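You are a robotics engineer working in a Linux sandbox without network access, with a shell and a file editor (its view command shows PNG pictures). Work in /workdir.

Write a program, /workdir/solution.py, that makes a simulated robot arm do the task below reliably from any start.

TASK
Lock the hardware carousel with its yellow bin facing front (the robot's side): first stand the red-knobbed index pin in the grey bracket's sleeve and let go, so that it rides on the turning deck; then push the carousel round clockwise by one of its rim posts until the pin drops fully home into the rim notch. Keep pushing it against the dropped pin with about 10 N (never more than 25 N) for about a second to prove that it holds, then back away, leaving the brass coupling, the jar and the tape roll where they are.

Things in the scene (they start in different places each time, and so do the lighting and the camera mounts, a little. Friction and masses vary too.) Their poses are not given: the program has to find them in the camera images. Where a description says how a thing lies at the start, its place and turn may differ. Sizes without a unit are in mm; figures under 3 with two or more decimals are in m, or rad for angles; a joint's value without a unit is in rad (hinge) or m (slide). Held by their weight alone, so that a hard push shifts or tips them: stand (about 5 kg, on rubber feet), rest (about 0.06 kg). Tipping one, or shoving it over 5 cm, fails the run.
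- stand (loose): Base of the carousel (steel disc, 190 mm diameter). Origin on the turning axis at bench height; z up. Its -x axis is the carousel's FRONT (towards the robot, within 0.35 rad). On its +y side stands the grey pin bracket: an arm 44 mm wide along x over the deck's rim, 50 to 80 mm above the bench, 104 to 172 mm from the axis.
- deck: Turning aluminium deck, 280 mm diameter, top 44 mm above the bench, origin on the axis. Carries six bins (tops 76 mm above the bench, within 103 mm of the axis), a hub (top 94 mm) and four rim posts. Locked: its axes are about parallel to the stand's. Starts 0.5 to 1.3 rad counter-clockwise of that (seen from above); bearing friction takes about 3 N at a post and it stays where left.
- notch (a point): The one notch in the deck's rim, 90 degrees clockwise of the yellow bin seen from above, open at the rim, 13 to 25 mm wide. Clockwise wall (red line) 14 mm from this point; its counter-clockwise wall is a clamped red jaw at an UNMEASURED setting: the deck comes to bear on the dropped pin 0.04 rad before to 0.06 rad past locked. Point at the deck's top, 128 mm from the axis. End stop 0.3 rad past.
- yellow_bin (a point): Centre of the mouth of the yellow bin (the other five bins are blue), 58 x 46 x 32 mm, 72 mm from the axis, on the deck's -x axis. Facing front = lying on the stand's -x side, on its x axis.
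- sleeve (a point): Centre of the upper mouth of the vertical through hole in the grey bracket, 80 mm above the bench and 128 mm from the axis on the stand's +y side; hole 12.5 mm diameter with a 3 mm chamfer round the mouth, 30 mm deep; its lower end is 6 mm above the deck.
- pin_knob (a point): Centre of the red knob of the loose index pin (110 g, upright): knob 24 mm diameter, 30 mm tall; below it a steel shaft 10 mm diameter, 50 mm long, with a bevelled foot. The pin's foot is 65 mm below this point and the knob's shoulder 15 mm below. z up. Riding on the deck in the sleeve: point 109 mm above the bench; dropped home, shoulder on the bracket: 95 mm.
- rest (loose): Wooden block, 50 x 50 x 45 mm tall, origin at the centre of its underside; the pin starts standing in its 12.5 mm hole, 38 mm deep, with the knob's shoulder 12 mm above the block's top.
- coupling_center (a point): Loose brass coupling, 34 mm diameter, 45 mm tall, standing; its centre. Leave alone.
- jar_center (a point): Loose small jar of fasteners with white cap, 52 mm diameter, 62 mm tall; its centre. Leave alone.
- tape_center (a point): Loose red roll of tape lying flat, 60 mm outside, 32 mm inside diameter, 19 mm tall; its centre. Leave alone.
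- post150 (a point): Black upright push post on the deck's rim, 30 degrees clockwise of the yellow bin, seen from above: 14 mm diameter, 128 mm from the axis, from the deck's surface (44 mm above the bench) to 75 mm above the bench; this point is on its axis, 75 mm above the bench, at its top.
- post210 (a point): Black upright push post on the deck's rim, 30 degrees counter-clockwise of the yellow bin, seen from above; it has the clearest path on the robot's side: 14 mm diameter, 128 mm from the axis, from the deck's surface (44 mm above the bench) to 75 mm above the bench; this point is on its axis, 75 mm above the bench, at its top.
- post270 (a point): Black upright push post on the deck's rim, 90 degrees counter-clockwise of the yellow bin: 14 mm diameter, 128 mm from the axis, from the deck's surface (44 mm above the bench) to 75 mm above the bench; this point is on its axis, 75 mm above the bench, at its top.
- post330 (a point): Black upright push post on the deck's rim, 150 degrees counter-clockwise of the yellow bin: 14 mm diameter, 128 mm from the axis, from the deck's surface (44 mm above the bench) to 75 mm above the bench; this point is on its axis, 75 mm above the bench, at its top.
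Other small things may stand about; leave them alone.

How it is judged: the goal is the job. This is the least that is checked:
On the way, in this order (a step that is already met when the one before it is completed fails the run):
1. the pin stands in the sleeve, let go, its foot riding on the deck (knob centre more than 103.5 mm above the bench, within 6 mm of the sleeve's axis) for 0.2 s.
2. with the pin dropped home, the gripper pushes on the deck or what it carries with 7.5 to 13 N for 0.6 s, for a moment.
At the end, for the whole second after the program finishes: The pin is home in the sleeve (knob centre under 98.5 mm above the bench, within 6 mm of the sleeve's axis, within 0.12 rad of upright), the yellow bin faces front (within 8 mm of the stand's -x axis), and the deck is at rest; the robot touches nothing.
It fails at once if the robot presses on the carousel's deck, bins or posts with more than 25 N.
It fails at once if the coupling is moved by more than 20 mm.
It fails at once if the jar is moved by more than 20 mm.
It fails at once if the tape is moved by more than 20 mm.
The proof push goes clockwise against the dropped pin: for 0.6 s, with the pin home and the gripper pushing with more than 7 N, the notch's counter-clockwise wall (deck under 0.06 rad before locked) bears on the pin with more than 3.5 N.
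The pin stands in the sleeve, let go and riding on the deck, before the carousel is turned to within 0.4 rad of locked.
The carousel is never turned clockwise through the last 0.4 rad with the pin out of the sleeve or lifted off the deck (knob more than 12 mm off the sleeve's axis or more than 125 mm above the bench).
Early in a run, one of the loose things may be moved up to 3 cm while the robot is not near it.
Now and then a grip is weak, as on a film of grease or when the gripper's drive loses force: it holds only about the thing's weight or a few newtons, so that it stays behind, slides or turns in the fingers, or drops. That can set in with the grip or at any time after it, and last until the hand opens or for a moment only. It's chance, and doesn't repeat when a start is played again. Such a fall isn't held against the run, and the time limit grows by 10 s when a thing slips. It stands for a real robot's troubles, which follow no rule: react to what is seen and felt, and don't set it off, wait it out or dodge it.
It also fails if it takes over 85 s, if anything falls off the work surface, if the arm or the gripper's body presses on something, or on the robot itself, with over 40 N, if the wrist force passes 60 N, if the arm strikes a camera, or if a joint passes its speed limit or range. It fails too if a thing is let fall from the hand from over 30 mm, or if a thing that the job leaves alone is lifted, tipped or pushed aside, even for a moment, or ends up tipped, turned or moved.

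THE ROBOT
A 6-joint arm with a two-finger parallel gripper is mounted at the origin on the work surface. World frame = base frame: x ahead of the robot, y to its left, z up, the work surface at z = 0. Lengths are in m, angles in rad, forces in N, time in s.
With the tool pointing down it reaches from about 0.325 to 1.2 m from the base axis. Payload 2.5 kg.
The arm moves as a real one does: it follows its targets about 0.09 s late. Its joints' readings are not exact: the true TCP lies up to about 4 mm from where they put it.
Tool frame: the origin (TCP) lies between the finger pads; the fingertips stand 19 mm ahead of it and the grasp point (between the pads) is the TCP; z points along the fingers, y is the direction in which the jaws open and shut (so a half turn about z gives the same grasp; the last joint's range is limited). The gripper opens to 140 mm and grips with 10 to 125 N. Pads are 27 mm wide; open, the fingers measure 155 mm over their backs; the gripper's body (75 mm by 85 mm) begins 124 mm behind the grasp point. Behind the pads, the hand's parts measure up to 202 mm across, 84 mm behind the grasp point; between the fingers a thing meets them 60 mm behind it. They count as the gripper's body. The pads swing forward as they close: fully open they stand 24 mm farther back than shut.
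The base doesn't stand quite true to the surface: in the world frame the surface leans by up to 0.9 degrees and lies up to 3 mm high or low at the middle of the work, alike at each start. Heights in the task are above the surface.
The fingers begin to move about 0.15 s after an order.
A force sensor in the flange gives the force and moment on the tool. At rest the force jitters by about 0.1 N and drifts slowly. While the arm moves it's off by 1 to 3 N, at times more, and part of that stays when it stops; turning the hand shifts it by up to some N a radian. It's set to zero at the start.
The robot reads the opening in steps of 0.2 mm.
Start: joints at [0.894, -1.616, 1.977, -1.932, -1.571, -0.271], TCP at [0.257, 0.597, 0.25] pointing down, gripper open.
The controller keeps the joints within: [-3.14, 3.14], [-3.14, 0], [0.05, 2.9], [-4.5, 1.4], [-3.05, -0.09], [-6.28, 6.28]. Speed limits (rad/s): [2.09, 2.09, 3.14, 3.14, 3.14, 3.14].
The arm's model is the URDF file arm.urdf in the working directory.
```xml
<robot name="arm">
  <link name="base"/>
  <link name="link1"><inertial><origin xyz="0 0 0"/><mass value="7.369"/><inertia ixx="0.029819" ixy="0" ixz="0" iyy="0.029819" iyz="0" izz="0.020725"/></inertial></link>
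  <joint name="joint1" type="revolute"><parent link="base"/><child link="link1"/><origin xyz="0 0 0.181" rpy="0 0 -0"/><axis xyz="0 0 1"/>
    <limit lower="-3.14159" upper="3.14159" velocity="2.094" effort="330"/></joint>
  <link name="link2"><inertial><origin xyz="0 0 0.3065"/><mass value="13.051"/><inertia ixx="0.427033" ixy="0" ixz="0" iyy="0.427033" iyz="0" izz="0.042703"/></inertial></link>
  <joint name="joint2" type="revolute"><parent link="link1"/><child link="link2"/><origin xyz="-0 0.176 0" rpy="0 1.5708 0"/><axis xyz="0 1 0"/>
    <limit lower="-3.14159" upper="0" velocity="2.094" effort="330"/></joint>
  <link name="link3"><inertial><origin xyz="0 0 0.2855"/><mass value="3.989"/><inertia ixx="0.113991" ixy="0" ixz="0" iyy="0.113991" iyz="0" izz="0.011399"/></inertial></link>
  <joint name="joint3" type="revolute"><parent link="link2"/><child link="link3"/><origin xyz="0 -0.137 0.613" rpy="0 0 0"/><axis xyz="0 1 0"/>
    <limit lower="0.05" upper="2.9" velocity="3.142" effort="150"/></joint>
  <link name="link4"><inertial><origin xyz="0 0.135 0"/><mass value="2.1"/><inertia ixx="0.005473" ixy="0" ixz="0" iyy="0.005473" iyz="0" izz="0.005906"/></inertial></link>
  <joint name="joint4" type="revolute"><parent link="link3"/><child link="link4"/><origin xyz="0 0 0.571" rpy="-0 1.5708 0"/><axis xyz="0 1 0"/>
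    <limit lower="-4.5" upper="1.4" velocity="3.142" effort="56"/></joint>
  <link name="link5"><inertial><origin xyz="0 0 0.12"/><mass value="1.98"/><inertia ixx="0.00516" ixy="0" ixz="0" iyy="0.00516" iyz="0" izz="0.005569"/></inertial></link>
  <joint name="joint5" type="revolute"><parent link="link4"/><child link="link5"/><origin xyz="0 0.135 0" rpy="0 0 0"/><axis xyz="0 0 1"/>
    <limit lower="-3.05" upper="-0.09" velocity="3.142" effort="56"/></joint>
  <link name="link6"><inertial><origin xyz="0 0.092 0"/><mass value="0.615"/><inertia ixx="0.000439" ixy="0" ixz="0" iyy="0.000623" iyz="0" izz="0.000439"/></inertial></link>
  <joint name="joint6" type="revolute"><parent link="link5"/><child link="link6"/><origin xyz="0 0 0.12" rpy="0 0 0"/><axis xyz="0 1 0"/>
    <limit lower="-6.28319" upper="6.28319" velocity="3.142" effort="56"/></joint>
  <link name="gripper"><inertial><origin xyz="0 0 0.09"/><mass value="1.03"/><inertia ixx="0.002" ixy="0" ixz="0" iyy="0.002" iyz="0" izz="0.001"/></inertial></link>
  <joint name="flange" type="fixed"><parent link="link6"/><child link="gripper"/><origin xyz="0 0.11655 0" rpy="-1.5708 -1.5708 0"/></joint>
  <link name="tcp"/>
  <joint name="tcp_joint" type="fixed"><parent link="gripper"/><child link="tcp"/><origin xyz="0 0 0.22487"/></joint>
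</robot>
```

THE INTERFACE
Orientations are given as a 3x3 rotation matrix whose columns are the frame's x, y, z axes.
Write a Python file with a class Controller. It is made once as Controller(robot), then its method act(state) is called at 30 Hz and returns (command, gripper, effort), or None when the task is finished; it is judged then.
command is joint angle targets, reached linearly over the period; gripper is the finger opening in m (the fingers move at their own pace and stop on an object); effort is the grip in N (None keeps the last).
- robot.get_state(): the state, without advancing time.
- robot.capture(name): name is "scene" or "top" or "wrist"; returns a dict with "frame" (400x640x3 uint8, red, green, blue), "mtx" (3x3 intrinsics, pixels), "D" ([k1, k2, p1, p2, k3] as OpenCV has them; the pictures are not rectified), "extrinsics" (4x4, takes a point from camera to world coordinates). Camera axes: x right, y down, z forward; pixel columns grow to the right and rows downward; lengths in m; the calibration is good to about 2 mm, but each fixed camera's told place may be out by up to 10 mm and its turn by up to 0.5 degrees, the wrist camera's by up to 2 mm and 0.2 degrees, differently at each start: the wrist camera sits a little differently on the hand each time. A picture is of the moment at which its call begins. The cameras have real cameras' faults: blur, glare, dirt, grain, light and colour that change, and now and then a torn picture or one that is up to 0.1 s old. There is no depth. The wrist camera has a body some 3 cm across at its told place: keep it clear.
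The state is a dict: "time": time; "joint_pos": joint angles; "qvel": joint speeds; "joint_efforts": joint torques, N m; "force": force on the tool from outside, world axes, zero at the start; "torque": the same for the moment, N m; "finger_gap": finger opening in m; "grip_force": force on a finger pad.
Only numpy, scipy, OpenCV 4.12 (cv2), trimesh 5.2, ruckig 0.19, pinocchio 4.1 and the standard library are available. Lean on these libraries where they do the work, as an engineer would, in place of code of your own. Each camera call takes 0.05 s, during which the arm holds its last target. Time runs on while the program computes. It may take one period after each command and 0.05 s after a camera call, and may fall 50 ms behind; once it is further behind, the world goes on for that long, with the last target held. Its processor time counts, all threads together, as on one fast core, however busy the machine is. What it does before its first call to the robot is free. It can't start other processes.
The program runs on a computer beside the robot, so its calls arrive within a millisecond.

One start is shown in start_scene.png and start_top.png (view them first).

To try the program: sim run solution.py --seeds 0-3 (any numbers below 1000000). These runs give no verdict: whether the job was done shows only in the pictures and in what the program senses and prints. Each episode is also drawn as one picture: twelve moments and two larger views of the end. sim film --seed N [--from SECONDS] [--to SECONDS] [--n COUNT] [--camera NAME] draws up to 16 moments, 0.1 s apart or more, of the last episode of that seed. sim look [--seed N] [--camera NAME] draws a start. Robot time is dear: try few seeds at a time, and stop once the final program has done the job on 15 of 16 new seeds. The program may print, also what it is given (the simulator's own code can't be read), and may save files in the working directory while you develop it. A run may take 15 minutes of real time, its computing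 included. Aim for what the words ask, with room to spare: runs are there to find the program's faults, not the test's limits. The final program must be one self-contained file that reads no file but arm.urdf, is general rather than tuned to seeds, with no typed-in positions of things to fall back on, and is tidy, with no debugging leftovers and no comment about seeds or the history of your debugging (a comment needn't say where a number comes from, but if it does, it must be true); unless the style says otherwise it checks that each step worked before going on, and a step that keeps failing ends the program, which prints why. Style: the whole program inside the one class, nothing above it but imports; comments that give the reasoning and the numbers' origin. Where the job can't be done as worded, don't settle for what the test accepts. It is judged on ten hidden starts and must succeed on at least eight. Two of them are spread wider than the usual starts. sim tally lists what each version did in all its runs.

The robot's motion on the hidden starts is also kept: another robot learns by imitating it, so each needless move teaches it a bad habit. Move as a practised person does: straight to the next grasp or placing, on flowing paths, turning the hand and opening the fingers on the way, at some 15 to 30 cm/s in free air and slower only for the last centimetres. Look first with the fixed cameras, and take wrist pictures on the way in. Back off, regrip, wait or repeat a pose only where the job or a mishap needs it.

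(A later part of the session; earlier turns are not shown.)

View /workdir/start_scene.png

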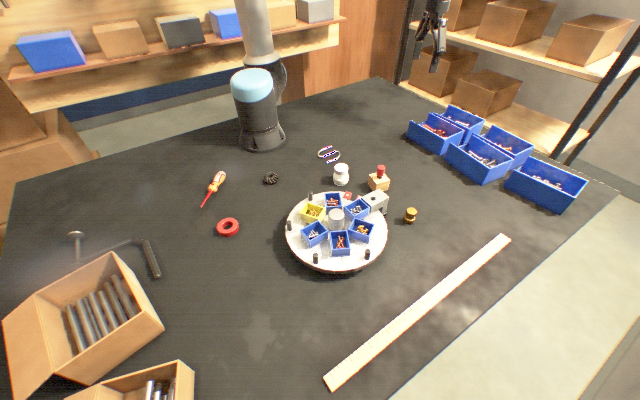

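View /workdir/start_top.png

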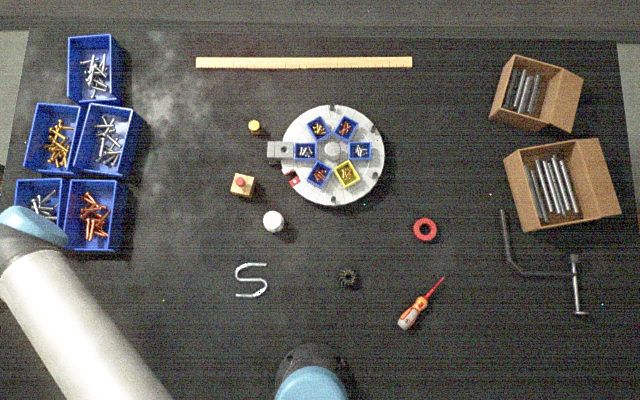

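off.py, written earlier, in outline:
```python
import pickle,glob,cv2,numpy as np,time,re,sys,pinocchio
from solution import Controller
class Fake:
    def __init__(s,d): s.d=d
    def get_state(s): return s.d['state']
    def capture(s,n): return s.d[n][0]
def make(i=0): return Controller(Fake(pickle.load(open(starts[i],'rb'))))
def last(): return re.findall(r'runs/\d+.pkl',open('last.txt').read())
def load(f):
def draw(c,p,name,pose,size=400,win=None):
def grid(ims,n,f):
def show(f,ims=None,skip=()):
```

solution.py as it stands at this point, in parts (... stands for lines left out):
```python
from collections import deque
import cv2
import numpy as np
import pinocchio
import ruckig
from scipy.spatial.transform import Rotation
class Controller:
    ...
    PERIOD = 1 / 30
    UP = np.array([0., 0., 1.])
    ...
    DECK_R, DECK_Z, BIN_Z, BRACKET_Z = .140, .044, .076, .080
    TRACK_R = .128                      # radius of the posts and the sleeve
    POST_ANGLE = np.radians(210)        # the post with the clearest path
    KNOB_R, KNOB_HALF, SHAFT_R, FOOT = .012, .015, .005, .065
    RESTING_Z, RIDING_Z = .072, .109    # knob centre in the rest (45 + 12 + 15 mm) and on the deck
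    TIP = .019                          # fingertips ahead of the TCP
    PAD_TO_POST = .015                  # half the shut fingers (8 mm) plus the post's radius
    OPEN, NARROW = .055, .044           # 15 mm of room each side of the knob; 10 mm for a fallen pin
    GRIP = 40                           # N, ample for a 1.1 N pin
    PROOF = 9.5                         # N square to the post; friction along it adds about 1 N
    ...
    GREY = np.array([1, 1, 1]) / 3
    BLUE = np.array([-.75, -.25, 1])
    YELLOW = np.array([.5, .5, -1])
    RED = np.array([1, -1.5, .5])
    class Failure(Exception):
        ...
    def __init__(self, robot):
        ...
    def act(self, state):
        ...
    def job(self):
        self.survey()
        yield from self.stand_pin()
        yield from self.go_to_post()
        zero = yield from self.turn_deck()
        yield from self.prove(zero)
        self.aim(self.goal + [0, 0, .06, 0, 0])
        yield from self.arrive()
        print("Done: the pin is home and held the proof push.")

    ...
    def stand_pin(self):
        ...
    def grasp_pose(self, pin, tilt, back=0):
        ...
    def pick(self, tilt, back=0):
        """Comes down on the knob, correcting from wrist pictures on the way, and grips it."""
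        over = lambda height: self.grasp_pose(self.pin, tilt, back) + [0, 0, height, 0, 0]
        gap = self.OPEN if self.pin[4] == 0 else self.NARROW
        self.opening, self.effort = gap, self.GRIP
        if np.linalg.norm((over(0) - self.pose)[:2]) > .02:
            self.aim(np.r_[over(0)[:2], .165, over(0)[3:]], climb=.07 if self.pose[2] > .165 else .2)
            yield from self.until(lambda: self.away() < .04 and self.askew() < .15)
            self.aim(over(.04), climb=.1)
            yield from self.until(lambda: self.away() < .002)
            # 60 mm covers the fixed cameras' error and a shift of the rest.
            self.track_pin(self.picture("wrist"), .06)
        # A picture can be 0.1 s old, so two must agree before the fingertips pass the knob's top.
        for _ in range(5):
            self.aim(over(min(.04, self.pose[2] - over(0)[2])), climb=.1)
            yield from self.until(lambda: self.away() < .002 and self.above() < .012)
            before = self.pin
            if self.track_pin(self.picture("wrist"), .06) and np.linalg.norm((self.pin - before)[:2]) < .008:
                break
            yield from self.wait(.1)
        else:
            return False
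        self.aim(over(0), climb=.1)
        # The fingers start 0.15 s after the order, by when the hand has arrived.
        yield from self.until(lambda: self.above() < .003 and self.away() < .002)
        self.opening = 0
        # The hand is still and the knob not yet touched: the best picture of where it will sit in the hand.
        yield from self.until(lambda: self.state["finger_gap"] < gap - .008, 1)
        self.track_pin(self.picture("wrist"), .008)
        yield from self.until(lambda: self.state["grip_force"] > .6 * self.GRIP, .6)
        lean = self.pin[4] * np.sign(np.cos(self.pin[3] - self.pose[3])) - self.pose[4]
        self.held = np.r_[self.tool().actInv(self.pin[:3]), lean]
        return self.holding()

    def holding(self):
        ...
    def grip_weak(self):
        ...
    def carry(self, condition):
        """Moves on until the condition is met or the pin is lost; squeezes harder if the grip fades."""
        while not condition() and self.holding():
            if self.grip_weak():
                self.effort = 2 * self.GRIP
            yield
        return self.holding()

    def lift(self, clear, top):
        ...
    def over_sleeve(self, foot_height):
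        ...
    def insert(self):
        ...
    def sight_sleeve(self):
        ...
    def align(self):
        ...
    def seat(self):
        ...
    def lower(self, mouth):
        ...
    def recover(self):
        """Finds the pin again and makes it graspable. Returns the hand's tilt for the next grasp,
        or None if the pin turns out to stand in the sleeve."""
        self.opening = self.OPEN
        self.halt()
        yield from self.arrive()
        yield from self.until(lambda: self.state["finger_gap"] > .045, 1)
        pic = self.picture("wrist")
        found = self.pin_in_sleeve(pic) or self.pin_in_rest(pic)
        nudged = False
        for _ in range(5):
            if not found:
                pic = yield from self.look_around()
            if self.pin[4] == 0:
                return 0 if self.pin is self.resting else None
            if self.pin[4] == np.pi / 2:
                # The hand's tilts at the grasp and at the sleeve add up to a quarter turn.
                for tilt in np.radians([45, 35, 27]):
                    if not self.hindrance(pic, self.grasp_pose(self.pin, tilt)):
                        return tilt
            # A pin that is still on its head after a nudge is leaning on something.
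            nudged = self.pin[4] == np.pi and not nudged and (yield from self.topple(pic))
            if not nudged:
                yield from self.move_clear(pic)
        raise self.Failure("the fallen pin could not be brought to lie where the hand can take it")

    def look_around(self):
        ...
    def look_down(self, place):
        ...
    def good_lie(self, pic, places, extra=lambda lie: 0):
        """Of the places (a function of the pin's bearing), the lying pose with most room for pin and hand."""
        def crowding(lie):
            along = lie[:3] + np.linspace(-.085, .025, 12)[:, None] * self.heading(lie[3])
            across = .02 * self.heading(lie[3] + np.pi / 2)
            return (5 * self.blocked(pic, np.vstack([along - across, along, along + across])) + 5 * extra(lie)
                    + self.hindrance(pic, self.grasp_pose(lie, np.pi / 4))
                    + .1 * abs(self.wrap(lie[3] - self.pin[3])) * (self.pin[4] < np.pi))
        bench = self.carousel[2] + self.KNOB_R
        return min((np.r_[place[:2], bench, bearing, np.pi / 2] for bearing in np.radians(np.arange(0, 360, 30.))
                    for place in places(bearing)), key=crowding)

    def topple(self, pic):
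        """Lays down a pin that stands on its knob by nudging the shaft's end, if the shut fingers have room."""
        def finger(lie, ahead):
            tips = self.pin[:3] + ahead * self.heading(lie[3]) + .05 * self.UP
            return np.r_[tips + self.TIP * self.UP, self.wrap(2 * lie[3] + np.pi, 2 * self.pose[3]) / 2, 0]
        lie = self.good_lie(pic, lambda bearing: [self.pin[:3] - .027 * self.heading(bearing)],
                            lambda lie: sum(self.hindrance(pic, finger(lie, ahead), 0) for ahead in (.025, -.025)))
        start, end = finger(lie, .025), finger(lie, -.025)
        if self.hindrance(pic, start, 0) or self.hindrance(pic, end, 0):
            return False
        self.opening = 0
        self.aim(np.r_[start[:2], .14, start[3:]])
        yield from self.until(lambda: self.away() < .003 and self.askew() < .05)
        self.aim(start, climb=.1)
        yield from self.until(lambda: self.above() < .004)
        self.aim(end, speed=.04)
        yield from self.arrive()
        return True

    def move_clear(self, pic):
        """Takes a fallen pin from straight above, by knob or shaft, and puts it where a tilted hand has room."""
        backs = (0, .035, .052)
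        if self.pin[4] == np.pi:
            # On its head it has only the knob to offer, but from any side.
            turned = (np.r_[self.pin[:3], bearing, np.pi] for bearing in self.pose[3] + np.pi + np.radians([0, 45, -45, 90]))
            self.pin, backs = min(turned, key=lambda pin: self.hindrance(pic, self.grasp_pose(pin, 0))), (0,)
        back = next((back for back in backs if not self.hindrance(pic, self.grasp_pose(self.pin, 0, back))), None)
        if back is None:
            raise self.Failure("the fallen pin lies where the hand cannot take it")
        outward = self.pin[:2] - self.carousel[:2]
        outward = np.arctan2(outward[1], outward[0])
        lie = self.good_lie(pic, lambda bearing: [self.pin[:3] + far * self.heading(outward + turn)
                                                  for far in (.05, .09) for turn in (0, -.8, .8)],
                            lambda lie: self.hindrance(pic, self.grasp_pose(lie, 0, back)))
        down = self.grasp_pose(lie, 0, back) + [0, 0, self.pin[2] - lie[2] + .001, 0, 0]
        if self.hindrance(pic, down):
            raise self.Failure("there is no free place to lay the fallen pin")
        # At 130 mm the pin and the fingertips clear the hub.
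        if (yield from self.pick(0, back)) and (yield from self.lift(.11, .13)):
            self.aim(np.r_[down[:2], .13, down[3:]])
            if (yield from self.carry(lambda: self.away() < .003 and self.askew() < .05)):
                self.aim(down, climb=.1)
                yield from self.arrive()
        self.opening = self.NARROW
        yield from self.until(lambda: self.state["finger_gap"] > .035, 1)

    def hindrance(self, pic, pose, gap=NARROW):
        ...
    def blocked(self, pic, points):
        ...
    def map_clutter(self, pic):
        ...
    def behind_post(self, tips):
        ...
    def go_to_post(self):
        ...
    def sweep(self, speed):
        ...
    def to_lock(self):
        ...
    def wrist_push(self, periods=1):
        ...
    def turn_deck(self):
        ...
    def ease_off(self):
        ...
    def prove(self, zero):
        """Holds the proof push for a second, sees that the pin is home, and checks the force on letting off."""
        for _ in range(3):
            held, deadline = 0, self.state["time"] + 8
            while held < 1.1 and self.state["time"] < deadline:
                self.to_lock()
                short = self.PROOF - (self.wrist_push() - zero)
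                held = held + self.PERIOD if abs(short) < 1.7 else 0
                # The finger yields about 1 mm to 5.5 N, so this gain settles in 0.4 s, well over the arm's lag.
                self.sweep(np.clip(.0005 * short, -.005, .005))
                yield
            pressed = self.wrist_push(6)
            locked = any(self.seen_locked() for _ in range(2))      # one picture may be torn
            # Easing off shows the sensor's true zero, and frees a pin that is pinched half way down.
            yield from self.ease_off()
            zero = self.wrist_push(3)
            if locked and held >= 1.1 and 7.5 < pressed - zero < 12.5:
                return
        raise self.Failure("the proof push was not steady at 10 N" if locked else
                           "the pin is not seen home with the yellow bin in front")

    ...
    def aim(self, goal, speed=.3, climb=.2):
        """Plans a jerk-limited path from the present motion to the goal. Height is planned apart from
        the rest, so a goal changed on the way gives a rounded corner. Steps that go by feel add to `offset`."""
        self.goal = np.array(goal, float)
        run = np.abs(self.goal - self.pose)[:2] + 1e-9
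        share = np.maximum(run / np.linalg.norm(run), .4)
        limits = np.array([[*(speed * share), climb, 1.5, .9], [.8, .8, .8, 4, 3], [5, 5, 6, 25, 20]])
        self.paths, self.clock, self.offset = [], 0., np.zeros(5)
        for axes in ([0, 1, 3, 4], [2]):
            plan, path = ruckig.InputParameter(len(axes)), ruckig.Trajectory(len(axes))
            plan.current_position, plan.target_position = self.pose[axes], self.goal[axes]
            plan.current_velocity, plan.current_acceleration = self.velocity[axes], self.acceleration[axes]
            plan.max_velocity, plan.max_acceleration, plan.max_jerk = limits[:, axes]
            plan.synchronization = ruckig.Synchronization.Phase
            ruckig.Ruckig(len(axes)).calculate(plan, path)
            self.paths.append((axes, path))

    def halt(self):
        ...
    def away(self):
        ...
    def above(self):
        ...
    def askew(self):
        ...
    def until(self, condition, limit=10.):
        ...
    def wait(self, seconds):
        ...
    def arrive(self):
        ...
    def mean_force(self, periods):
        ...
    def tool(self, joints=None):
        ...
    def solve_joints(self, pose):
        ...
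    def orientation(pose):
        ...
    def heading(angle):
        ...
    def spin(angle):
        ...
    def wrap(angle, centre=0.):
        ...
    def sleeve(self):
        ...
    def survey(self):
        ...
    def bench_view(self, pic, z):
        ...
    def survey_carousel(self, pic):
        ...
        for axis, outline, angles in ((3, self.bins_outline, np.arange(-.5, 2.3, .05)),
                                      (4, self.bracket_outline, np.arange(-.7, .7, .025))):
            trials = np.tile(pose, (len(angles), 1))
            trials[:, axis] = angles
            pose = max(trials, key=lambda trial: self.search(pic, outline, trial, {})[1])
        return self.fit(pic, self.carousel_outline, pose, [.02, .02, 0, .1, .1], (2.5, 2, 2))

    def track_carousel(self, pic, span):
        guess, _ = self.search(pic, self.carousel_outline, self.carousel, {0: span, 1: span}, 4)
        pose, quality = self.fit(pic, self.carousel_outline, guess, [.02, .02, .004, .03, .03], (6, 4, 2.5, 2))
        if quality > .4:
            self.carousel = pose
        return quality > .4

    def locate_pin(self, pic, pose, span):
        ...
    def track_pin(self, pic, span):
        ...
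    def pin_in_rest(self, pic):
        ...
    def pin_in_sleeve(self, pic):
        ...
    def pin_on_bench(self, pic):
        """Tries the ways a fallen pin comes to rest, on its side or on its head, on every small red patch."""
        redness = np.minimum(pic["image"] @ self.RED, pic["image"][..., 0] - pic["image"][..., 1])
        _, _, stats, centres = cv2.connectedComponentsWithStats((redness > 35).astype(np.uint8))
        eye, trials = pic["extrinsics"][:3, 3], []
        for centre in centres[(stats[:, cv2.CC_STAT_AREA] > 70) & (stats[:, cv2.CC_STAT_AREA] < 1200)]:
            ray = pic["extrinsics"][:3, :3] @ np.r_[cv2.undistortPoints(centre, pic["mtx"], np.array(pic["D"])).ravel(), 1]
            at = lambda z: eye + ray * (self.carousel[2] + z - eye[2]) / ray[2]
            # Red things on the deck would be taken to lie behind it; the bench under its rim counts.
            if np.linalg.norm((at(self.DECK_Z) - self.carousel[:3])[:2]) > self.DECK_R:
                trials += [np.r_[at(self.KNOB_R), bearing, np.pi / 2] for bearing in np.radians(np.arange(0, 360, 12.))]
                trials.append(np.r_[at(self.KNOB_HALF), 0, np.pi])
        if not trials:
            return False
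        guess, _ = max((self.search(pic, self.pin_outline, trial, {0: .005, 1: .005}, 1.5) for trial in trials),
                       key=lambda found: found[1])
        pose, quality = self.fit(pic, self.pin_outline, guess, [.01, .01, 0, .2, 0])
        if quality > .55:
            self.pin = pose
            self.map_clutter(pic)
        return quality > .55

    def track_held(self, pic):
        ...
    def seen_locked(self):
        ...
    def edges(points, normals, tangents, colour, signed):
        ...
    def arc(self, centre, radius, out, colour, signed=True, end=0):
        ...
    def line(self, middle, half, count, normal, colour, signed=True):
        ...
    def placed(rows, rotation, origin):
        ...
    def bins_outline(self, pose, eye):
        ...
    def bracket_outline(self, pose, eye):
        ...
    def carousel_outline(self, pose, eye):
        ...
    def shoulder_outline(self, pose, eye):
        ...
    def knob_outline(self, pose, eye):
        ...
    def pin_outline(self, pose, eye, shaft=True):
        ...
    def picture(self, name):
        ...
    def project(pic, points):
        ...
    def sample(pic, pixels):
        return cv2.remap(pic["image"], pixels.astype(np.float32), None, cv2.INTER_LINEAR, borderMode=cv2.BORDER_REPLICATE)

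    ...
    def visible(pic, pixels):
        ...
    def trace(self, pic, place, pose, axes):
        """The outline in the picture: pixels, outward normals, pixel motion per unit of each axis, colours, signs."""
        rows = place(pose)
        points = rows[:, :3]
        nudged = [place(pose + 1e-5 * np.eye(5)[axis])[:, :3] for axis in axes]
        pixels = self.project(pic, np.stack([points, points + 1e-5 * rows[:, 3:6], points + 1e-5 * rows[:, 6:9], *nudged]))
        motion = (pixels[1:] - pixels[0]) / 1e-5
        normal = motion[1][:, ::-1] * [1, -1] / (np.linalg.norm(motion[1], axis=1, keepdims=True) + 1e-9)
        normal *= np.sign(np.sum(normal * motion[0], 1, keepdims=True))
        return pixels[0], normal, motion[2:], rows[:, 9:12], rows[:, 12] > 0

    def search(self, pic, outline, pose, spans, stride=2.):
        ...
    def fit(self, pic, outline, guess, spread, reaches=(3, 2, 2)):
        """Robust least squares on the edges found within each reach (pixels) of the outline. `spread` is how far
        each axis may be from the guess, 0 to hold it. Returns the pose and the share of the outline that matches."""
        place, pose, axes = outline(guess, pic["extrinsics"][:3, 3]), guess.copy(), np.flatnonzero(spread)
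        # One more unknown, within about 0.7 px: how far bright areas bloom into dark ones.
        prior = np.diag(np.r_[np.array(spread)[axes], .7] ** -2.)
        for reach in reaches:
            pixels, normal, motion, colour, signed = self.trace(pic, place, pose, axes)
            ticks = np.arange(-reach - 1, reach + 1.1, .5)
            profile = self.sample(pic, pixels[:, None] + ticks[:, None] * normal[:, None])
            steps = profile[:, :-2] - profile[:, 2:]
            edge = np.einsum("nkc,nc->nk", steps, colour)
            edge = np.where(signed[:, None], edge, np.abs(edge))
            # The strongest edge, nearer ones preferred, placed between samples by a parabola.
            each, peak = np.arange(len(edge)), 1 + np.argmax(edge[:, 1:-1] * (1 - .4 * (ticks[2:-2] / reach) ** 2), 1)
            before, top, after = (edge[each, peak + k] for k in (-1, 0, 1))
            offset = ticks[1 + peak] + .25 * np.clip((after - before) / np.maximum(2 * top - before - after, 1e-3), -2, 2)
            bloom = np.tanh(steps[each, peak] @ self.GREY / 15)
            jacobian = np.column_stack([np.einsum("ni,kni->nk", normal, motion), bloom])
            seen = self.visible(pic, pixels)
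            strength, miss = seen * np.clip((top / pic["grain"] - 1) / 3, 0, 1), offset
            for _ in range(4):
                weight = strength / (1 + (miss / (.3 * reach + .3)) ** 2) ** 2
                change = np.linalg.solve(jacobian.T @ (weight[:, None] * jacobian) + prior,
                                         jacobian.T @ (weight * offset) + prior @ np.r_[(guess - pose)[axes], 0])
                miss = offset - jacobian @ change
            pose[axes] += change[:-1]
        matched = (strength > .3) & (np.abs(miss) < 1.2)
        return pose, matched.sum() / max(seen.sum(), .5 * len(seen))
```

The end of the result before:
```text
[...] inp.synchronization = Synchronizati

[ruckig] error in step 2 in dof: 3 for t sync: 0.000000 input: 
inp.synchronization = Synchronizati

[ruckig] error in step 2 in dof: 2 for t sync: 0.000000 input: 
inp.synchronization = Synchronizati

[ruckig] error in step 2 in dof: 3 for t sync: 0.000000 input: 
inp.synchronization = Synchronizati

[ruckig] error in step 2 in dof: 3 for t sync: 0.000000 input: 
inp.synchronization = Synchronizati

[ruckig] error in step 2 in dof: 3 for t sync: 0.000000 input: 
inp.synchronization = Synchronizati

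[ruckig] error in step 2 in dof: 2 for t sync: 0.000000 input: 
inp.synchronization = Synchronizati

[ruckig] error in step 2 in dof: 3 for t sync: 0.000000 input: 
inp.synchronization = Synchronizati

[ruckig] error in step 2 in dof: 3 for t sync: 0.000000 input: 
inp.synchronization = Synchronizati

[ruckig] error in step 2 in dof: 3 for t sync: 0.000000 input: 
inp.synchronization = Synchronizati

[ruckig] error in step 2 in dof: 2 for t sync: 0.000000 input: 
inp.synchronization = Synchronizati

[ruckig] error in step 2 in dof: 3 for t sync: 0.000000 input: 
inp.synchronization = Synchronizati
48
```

```bash
cd /workdir; python - <<'E'
s=open('solution.py').read()
def R(a,b):
    global s
    assert s.count(a)==1,(a,s.count(a)); s=s.replace(a,b)
R('''            plan.current_velocity, plan.current_acceleration = self.velocity[axes], self.acceleration[axes]
''','''            # Round-off in a motion that has ended can leave Ruckig without a solution for a move of no length.
            plan.current_velocity = self.velocity[axes].round(8)
            plan.current_acceleration = self.acceleration[axes].round(8)
            plan.minimum_duration = self.PERIOD
''')
R("return 0 if self.pin is self.resting else None","return 0 if self.pin[2] < self.BRACKET_Z else None      # upright: in the rest or in the sleeve")
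R("if np.linalg.norm((over(0) - self.pose)[:2]) > .02:\n","if np.linalg.norm((over(0) - self.pose)[:2]) > .02 or self.pose[2] > .2:\n            # At 165 mm the fingertips pass over everything on the bench.\n")
R('''            if self.grip_weak():
                self.effort''','''            if self.grip_weak() and self.effort == self.GRIP:
                print("The grip is fading; squeezing harder.")
                self.effort''')
R('''            turned = (np.r_[self.pin[:3], bearing, np.pi] for bearing in self.pose[3] + np.pi + np.radians([0, 45, -45, 90]))
''','''            turned = (np.r_[self.pin[:3], self.pose[3] + turn, np.pi] for turn in np.radians([180, 135, 225, 270]))
''')
R('''            tips = self.pin[:3] + ahead''','''            # Tips 15 mm below the shaft's end, a finger's back square to the push, by the smaller turn of the hand.
            tips = self.pin[:3] + ahead''')
R('''        lie = self.good_lie(pic, lambda bearing: [self.pin[:3] - .027''','''        # Falling over its edge carries the knob's centre 12 + 15 mm along.
        lie = self.good_lie(pic, lambda bearing: [self.pin[:3] - .027''')
R('''most room for pin and hand."""''','''most room for pin and hand.
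        A hit on the pin's own strip or by `extra` weighs most; between equals, the least turning wins."""''')
R("        backs = (0, .035, .052)\n","        backs = (0, .035, .052)     # the knob, or the shaft near either end\n")
R('''        yield from self.prove(zero)
''','''        force = yield from self.prove(zero)
''')
R('print("Done: the pin is home and held the proof push.")','print(f"Done: the pin is home and held a push of {force:.1f} N.")')
R("7.5 < pressed - zero < 12.5:\n                return\n","7.5 < pressed - zero < 12.5:\n                return pressed - zero\n")
R("and checks the force on letting off.","and returns the force as found on letting off.")
R('''"""Holds the proof push for a second, sees that the pin is home, and returns the force as found on letting off."""''','''"""Holds the proof push for a second, sees that the pin is home, and returns the force found on letting off."""''')
R("so this gain settles in 0.4 s, well over the arm's lag.","so the loop's time constant is 0.4 s, four times the lag.")
R('''            ray = pic["extrinsics"][:3, :3] @ np.r_[cv2.undistortPoints(centre, pic["mtx"], np.array(pic["D"])).ravel(), 1]
''','''            ideal = cv2.undistortPoints(centre, pic["mtx"], np.array(pic["D"])).ravel()
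            ray = pic["extrinsics"][:3, :3] @ np.r_[ideal, 1]
''')
R("# Red things on the deck would be taken to lie behind it; the bench under its rim counts.","# Red patches seen against the deck (the jaw, copper screws) are not on the bench.")
R('''        return cv2.remap(pic["image"], pixels.astype(np.float32), None, cv2.INTER_LINEAR, borderMode=cv2.BORDER_REPLICATE)''','''        return cv2.remap(pic["image"], pixels.astype(np.float32), None, cv2.INTER_LINEAR,
                         borderMode=cv2.BORDER_REPLICATE)''')
R('''        pixels = self.project(pic, np.stack([points, points + 1e-5 * rows[:, 3:6], points + 1e-5 * rows[:, 6:9], *nudged]))
''','''        outward, along = points + 1e-5 * rows[:, 3:6], points + 1e-5 * rows[:, 6:9]
        pixels = self.project(pic, np.stack([points, outward, along, *nudged]))
''')
R('''            offset = ticks[1 + peak] + .25 * np.clip((after - before) / np.maximum(2 * top - before - after, 1e-3), -2, 2)
''','''            bend = np.maximum(2 * top - before - after, 1e-3)
            offset = ticks[1 + peak] + .25 * np.clip((after - before) / bend, -2, 2)
''')
R("    def track_carousel(self, pic, span):\n",'    def track_carousel(self, pic, span):\n        """Refits the carousel. Right fits match over half the outline, misplaced ones under a quarter."""\n')
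open('solution.py','w').write(s)
E
awk 'length>120{print FNR": "length}' solution.py; python - <<'E'
from off import *
c=make();rng=np.random.default_rng(0);bad=0
for k in range(150000):
    m=rng.integers(4)
    try:
        if m==0: c.halt()
        elif m==1: c.aim(c.goal+rng.normal(size=5)*10**rng.uniform(-6,-2)*(rng.random(5)>.4),climb=rng.choice([.05,.1,.2]))
        elif m==2: c.aim(np.r_[c.pose[:2],rng.uniform(.05,.2),c.pose[3:]],climb=.1)
        else: c.aim(np.r_[rng.uniform(.3,.7,2),rng.uniform(.05,.2),rng.uniform(0,2),rng.choice([0,0,.7])],speed=rng.choice([.05,.3]))
    except Exception as e:
        bad+=1
        if bad<3: print(str(e)[:900])
        c.velocity[:]=0;c.acceleration[:]=0;continue
    t=rng.integers(0,60)/30
    for axes,path in c.paths: c.pose[axes],c.velocity[axes],c.acceleration[axes]=path.at_time(t)
print(bad)
E
```

```text
0
```

```bash
cd /workdir; sim run solution.py --seeds 2000-2007 | tee f1.txt | grep -v "printed\|drawn"
```

```text
seed 2000: ran (16.62 s, 0.12 s of it while the program computed)
  peaks (forces smoothed over 0.04 s; joint_speed as a share of its limit): {'wrist_N': 9.79, 'joint_speed': 0.57}
    The pin is neither in the hand nor seen in the sleeve; looking for it.
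    Done: the pin is home and held a push of 10.4 N.
seed 2001: ran (16.14 s, 0.06 s of it while the program computed)
  peaks (forces smoothed over 0.04 s; joint_speed as a share of its limit): {'wrist_N': 9.81, 'joint_speed': 0.49}
    The grip is fading; squeezing harder.
    Done: the pin is home and held a push of 10.0 N.
seed 2002: ran (16.4 s, 0.12 s of it while the program computed)
  peaks (forces smoothed over 0.04 s; joint_speed as a share of its limit): {'wrist_N': 11.16, 'joint_speed': 0.61}
    Done: the pin is home and held a push of 10.1 N.
seed 2003: ran (16.69 s, 0.14 s of it while the program computed)
  peaks (forces smoothed over 0.04 s; joint_speed as a share of its limit): {'wrist_N': 10.71, 'joint_speed': 0.57}
    Done: the pin is home and held a push of 9.9 N.
seed 2004: ran (16.34 s, 0.12 s of it while the program computed)
  peaks (forces smoothed over 0.04 s; joint_speed as a share of its limit): {'wrist_N': 11.19, 'joint_speed': 0.54}
    Done: the pin is home and held a push of 9.9 N.
seed 2005: ran (16.47 s, 0.08 s of it while the program computed)
  peaks (forces smoothed over 0.04 s; joint_speed as a share of its limit): {'wrist_N': 13.0, 'joint_speed': 0.4}
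    Done: the pin is home and held a push of 10.4 N.
seed 2006: ran (17.59 s, 0.14 s of it while the program computed)
  peaks (forces smoothed over 0.04 s; joint_speed as a share of its limit): {'wrist_N': 11.72, 'joint_speed': 0.48}
    Done: the pin is home and held a push of 9.7 N.
seed 2007: ran (17.05 s, 0.13 s of it while the program computed)
  peaks (forces smoothed over 0.04 s; joint_speed as a share of its limit): {'wrist_N': 11.5, 'joint_speed': 0.45}
    Done: the pin is home and held a push of 10.2 N.
8 run
```

```bash
cd /workdir; sim run solution.py --seeds 2008-2015 | tee f2.txt | grep -v "printed\|drawn"; python - <<'E'
import re,cv2,numpy as np
t=open('f1.txt').read()+open('f2.txt').read();ims=[]
for sd,f in re.findall(r'seed (\d+) drawn, picture: (\S+)',t):
    im=cv2.imread(f);x=cv2.resize(im[760:1010,720:1050],(462,350),interpolation=cv2.INTER_CUBIC);cv2.putText(x,sd,(4,16),0,.6,(0,255,255));ims.append(x)
print(len(ims));ims+=[ims[0]*0]*(-len(ims)%4)
cv2.imwrite('a.png',np.vstack([np.hstack(ims[i:i+4]) for i in range(0,len(ims),4)]))
E
sim film --seed 2000 --from 5 --to 9 --n 16 --camera wrist
```

View /workdir/a.png

```text
seed 2008: ran (17.57 s, 0.21 s of it while the program computed)
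  peaks (forces smoothed over 0.04 s; joint_speed as a share of its limit): {'wrist_N': 11.28, 'joint_speed': 0.49}
    Done: the pin is home and held a push of 9.9 N.
seed 2009: ran (18.85 s, 0.28 s of it while the program computed)
  peaks (forces smoothed over 0.04 s; joint_speed as a share of its limit): {'wrist_N': 11.42, 'joint_speed': 0.51}
    The pin is neither in the hand nor seen in the sleeve; looking for it.
    Done: the pin is home and held a push of 9.2 N.
seed 2010: ran (17.22 s, 0.17 s of it while the program computed)
  peaks (forces smoothed over 0.04 s; joint_speed as a share of its limit): {'wrist_N': 9.61, 'joint_speed': 0.63}
    Done: the pin is home and held a push of 9.9 N.
seed 2011: ran (17.51 s, 0.19 s of it while the program computed)
  peaks (forces smoothed over 0.04 s; joint_speed as a share of its limit): {'wrist_N': 11.52, 'joint_speed': 0.58}
    Done: the pin is home and held a push of 10.2 N.
seed 2012: ran (18.6 s, 0.15 s of it while the program computed)
  peaks (forces smoothed over 0.04 s; joint_speed as a share of its limit): {'wrist_N': 10.34, 'joint_speed': 0.61}
    Done: the pin is home and held a push of 9.4 N.
seed 2013: ran (17.07 s, 0.26 s of it while the program computed)
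  peaks (forces smoothed over 0.04 s; joint_speed as a share of its limit): {'wrist_N': 12.01, 'joint_speed': 0.58}
    Done: the pin is home and held a push of 10.7 N.
seed 2014: ran (17.82 s, 0.07 s of it while the program computed)
  peaks (forces smoothed over 0.04 s; joint_speed as a share of its limit): {'wrist_N': 10.0, 'joint_speed': 0.63}
    Done: the pin is home and held a push of 9.8 N.
seed 2015: ran (16.66 s, 0.11 s of it while the program computed)
  peaks (forces smoothed over 0.04 s; joint_speed as a share of its limit): {'wrist_N': 11.41, 'joint_speed': 0.42}
    Done: the pin is home and held a push of 9.9 N.
8 run
16
picture: /workdir/pics/part_0_2000.png
```

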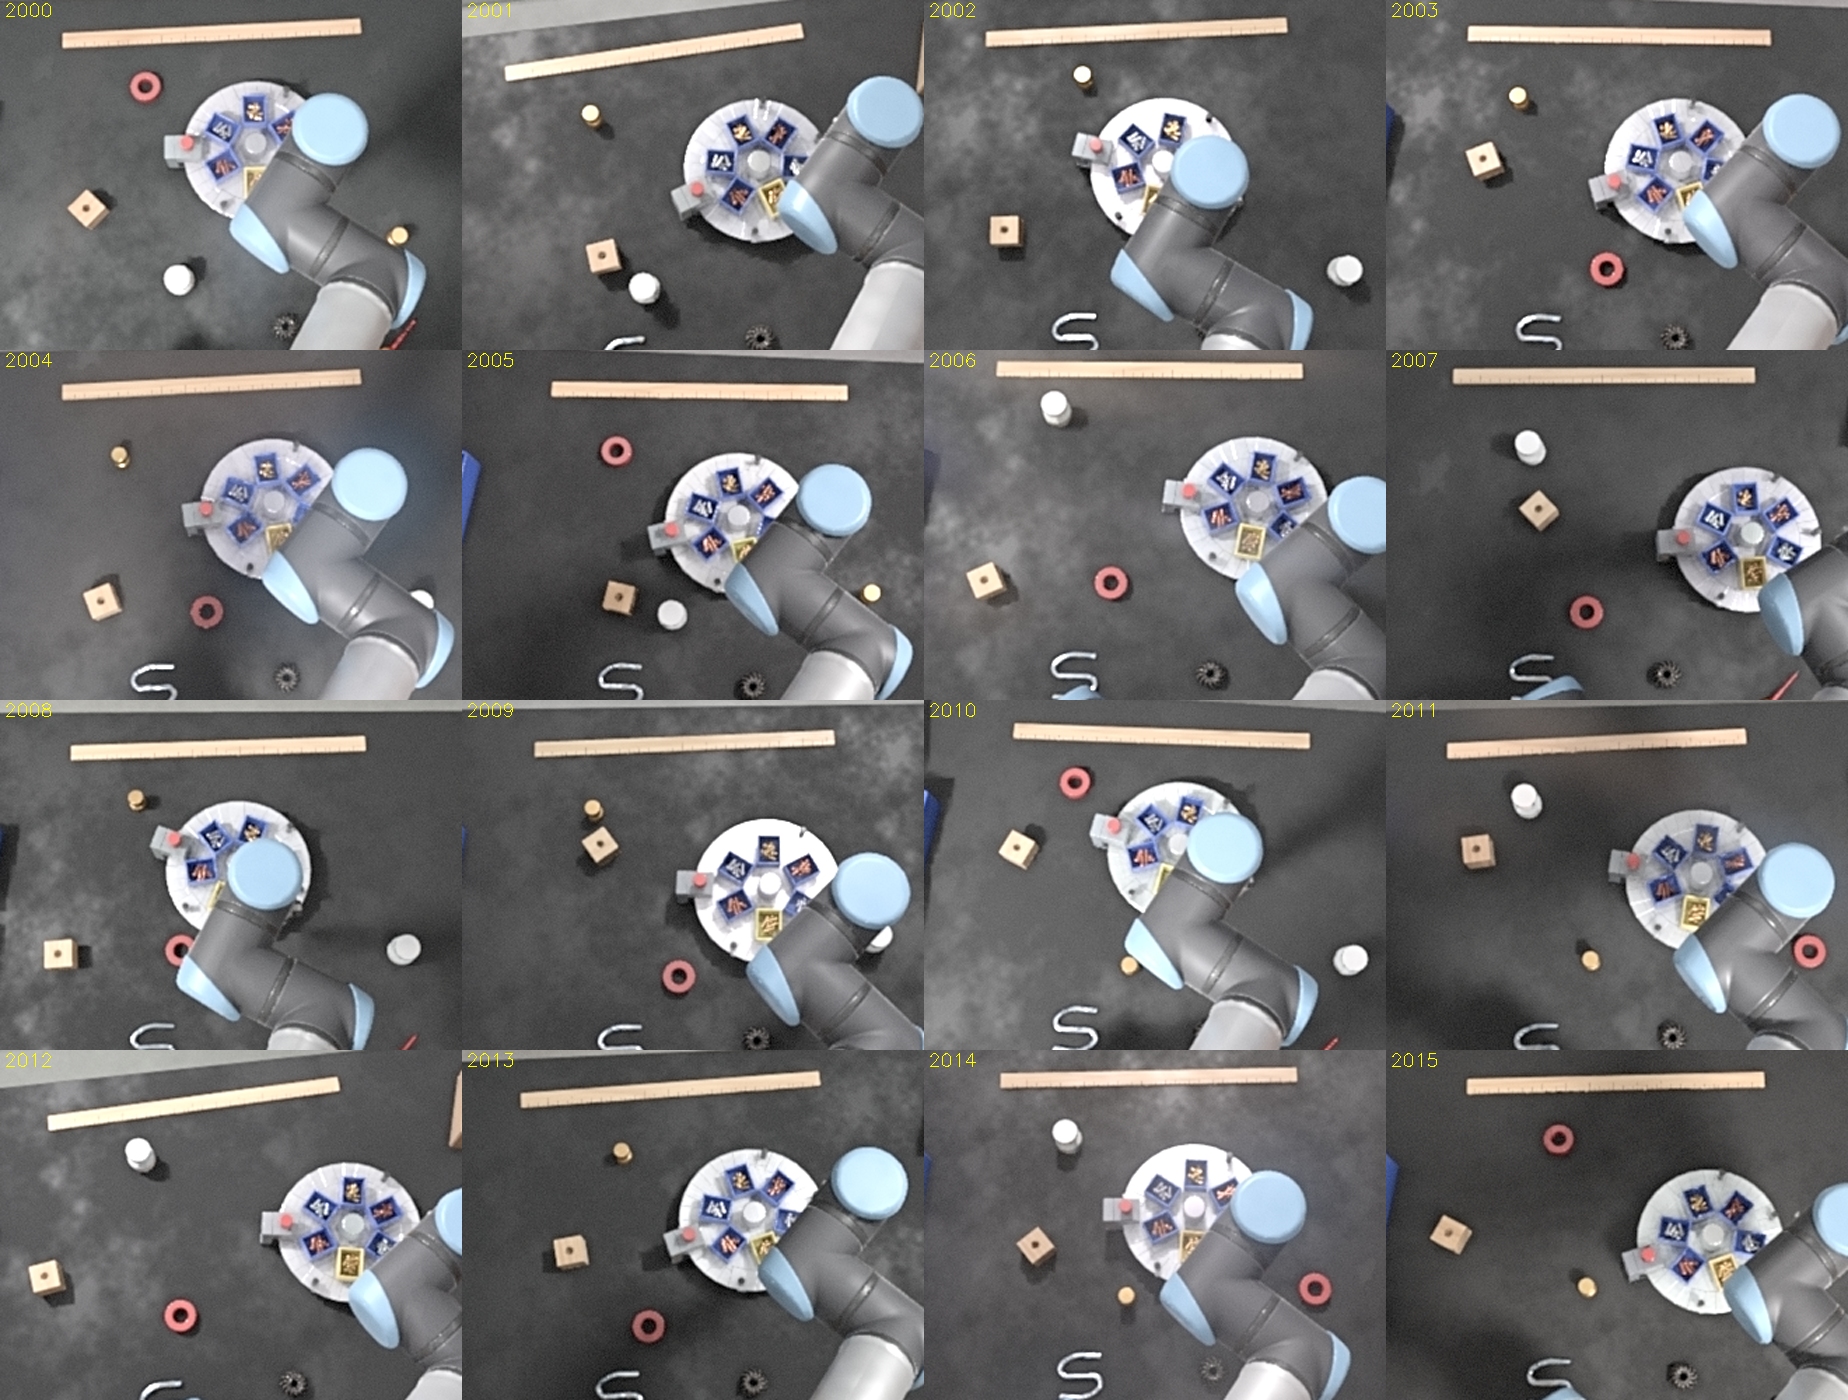

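```bash
cd /workdir; sim film --seed 2009 --from 2.8 --to 5.8 --n 16 --camera wrist; sim tally | tail -8; ls pics/part*
```

View /workdir/pics/part_0_2000.png

```text
picture: /workdir/pics/part_1_2009.png
version 8, dev.py: 4 runs, on seeds 17-20; peak wrist force 12 N, highest fall 79 mm, largest shift of a thing to be left alone 0 mm
version 9, dev.py: 4 runs, on seeds 14-15,18,20; peak wrist force 12 N, highest fall 83 mm, largest shift of a thing to be left alone 0 mm
version 10, dev.py: 8 runs, on seeds 100-107; peak wrist force 14 N, highest fall 6 mm, largest shift of a thing to be left alone 0 mm
version 11, dev.py: 3 runs, on seeds 21-23; peak wrist force 12 N, highest fall 9 mm, largest shift of a thing to be left alone 2 mm
version 12, dev.py: 1 runs, on seeds 24; peak wrist force 13 N, highest fall 21 mm, largest shift of a thing to be left alone 0 mm
version 13, dev.py: 4 runs, on seeds 25-28; peak wrist force 14 N, highest fall 84 mm, largest shift of a thing to be left alone 0 mm
version 14, dev.py: 8 runs, on seeds 26,30-36; peak wrist force 12 N, highest fall 80 mm, largest shift of a thing to be left alone 2 mm
version 15, solution.py as it stands: 16 runs, on seeds 2000-2015; peak wrist force 13 N, highest fall 6 mm, largest shift of a thing to be left alone 1 mm
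pics/part_0_2000.png
pics/part_1_2009.png
```

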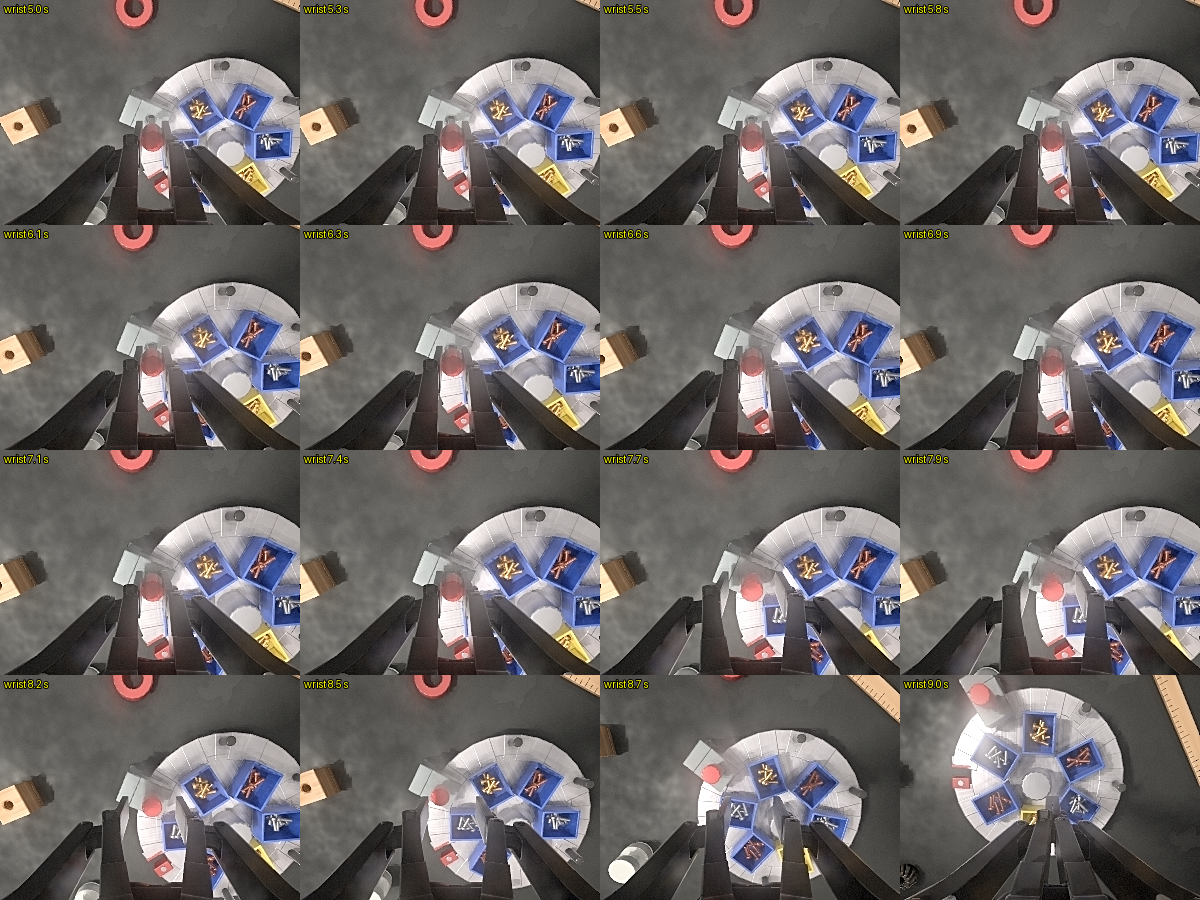

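View /workdir/pics/part_1_2009.png

```bash
cd /workdir; sim tally | head -8; head -12 solution.py; grep -n -i "seed\|debug\|pickle\|open(" solution.py; mkdir -p dev; mv *.txt *.sh cap.py explore.py v*.py t[0-9].py off.py old1.py dev.py rep.py summ.py phases.py pics.py a.png b.png c.png m.png top.png scene.png data runs dev/ ; rm -rf __pycache__; ls
```

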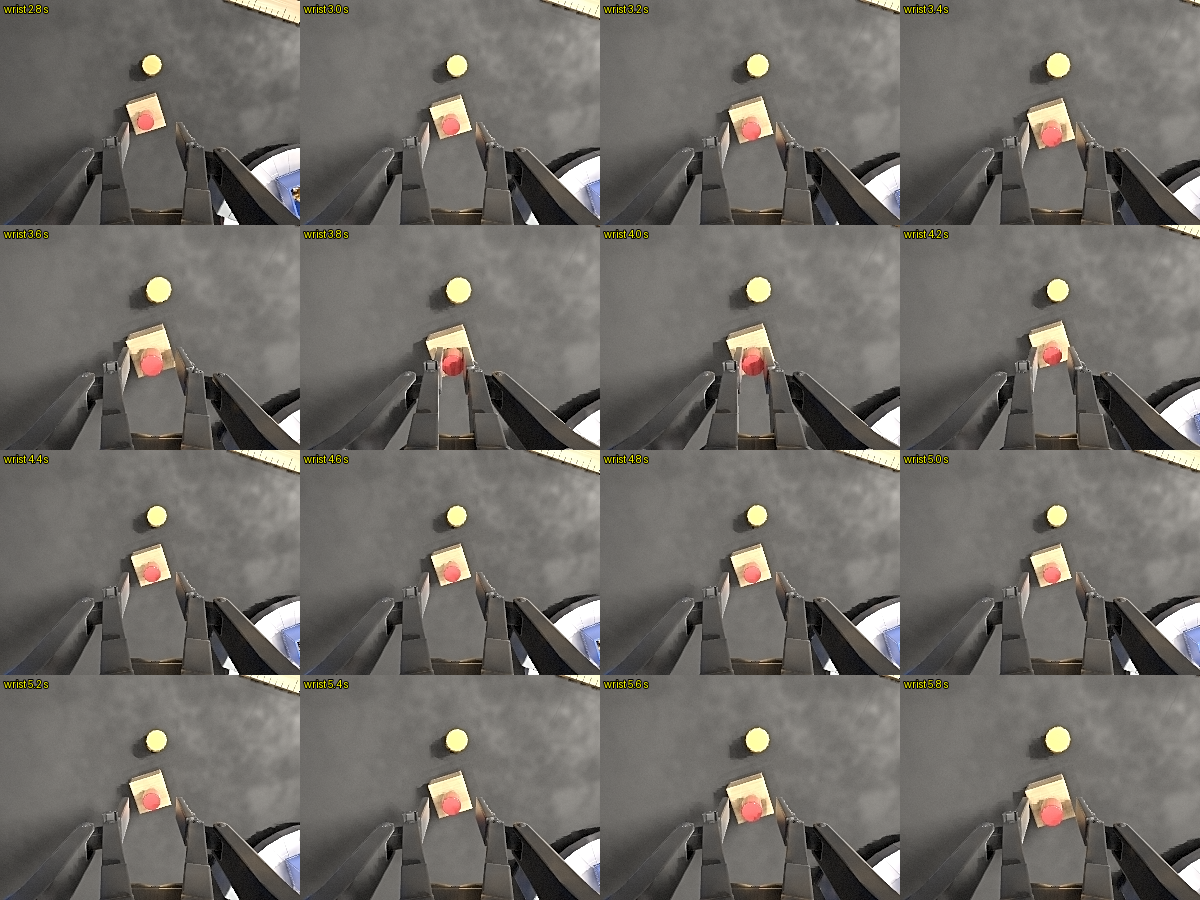

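```text
versions 1-3: 18 runs
version 4, dev.py: 2 runs, on seeds 0-1; peak wrist force 14 N, highest fall 14 mm, largest shift of a thing to be left alone 0 mm
version 5, dev.py: 4 runs, on seeds 2-5; peak wrist force 28 N, highest fall 6 mm, largest shift of a thing to be left alone 0 mm
version 6, dev.py: 8 runs, on seeds 6-13; peak wrist force 14 N, highest fall 6 mm, largest shift of a thing to be left alone 1 mm
version 7, dev.py: 6 runs, on seeds 14-19; peak wrist force 4 N, highest fall 101 mm, largest shift of a thing to be left alone 0 mm
version 8, dev.py: 4 runs, on seeds 17-20; peak wrist force 12 N, highest fall 79 mm, largest shift of a thing to be left alone 0 mm
version 9, dev.py: 4 runs, on seeds 14-15,18,20; peak wrist force 12 N, highest fall 83 mm, largest shift of a thing to be left alone 0 mm
version 10, dev.py: 8 runs, on seeds 100-107; peak wrist force 14 N, highest fall 6 mm, largest shift of a thing to be left alone 0 mm
from collections import deque

import cv2
import numpy as np
import pinocchio
import ruckig
from scipy.spatial.transform import Rotation


class Controller:
    """Stands the index pin in its sleeve, pushes the carousel into lock and proves that it holds.

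arm.urdf
dev
pics
solution.py
start_scene.png
start_top.png
```

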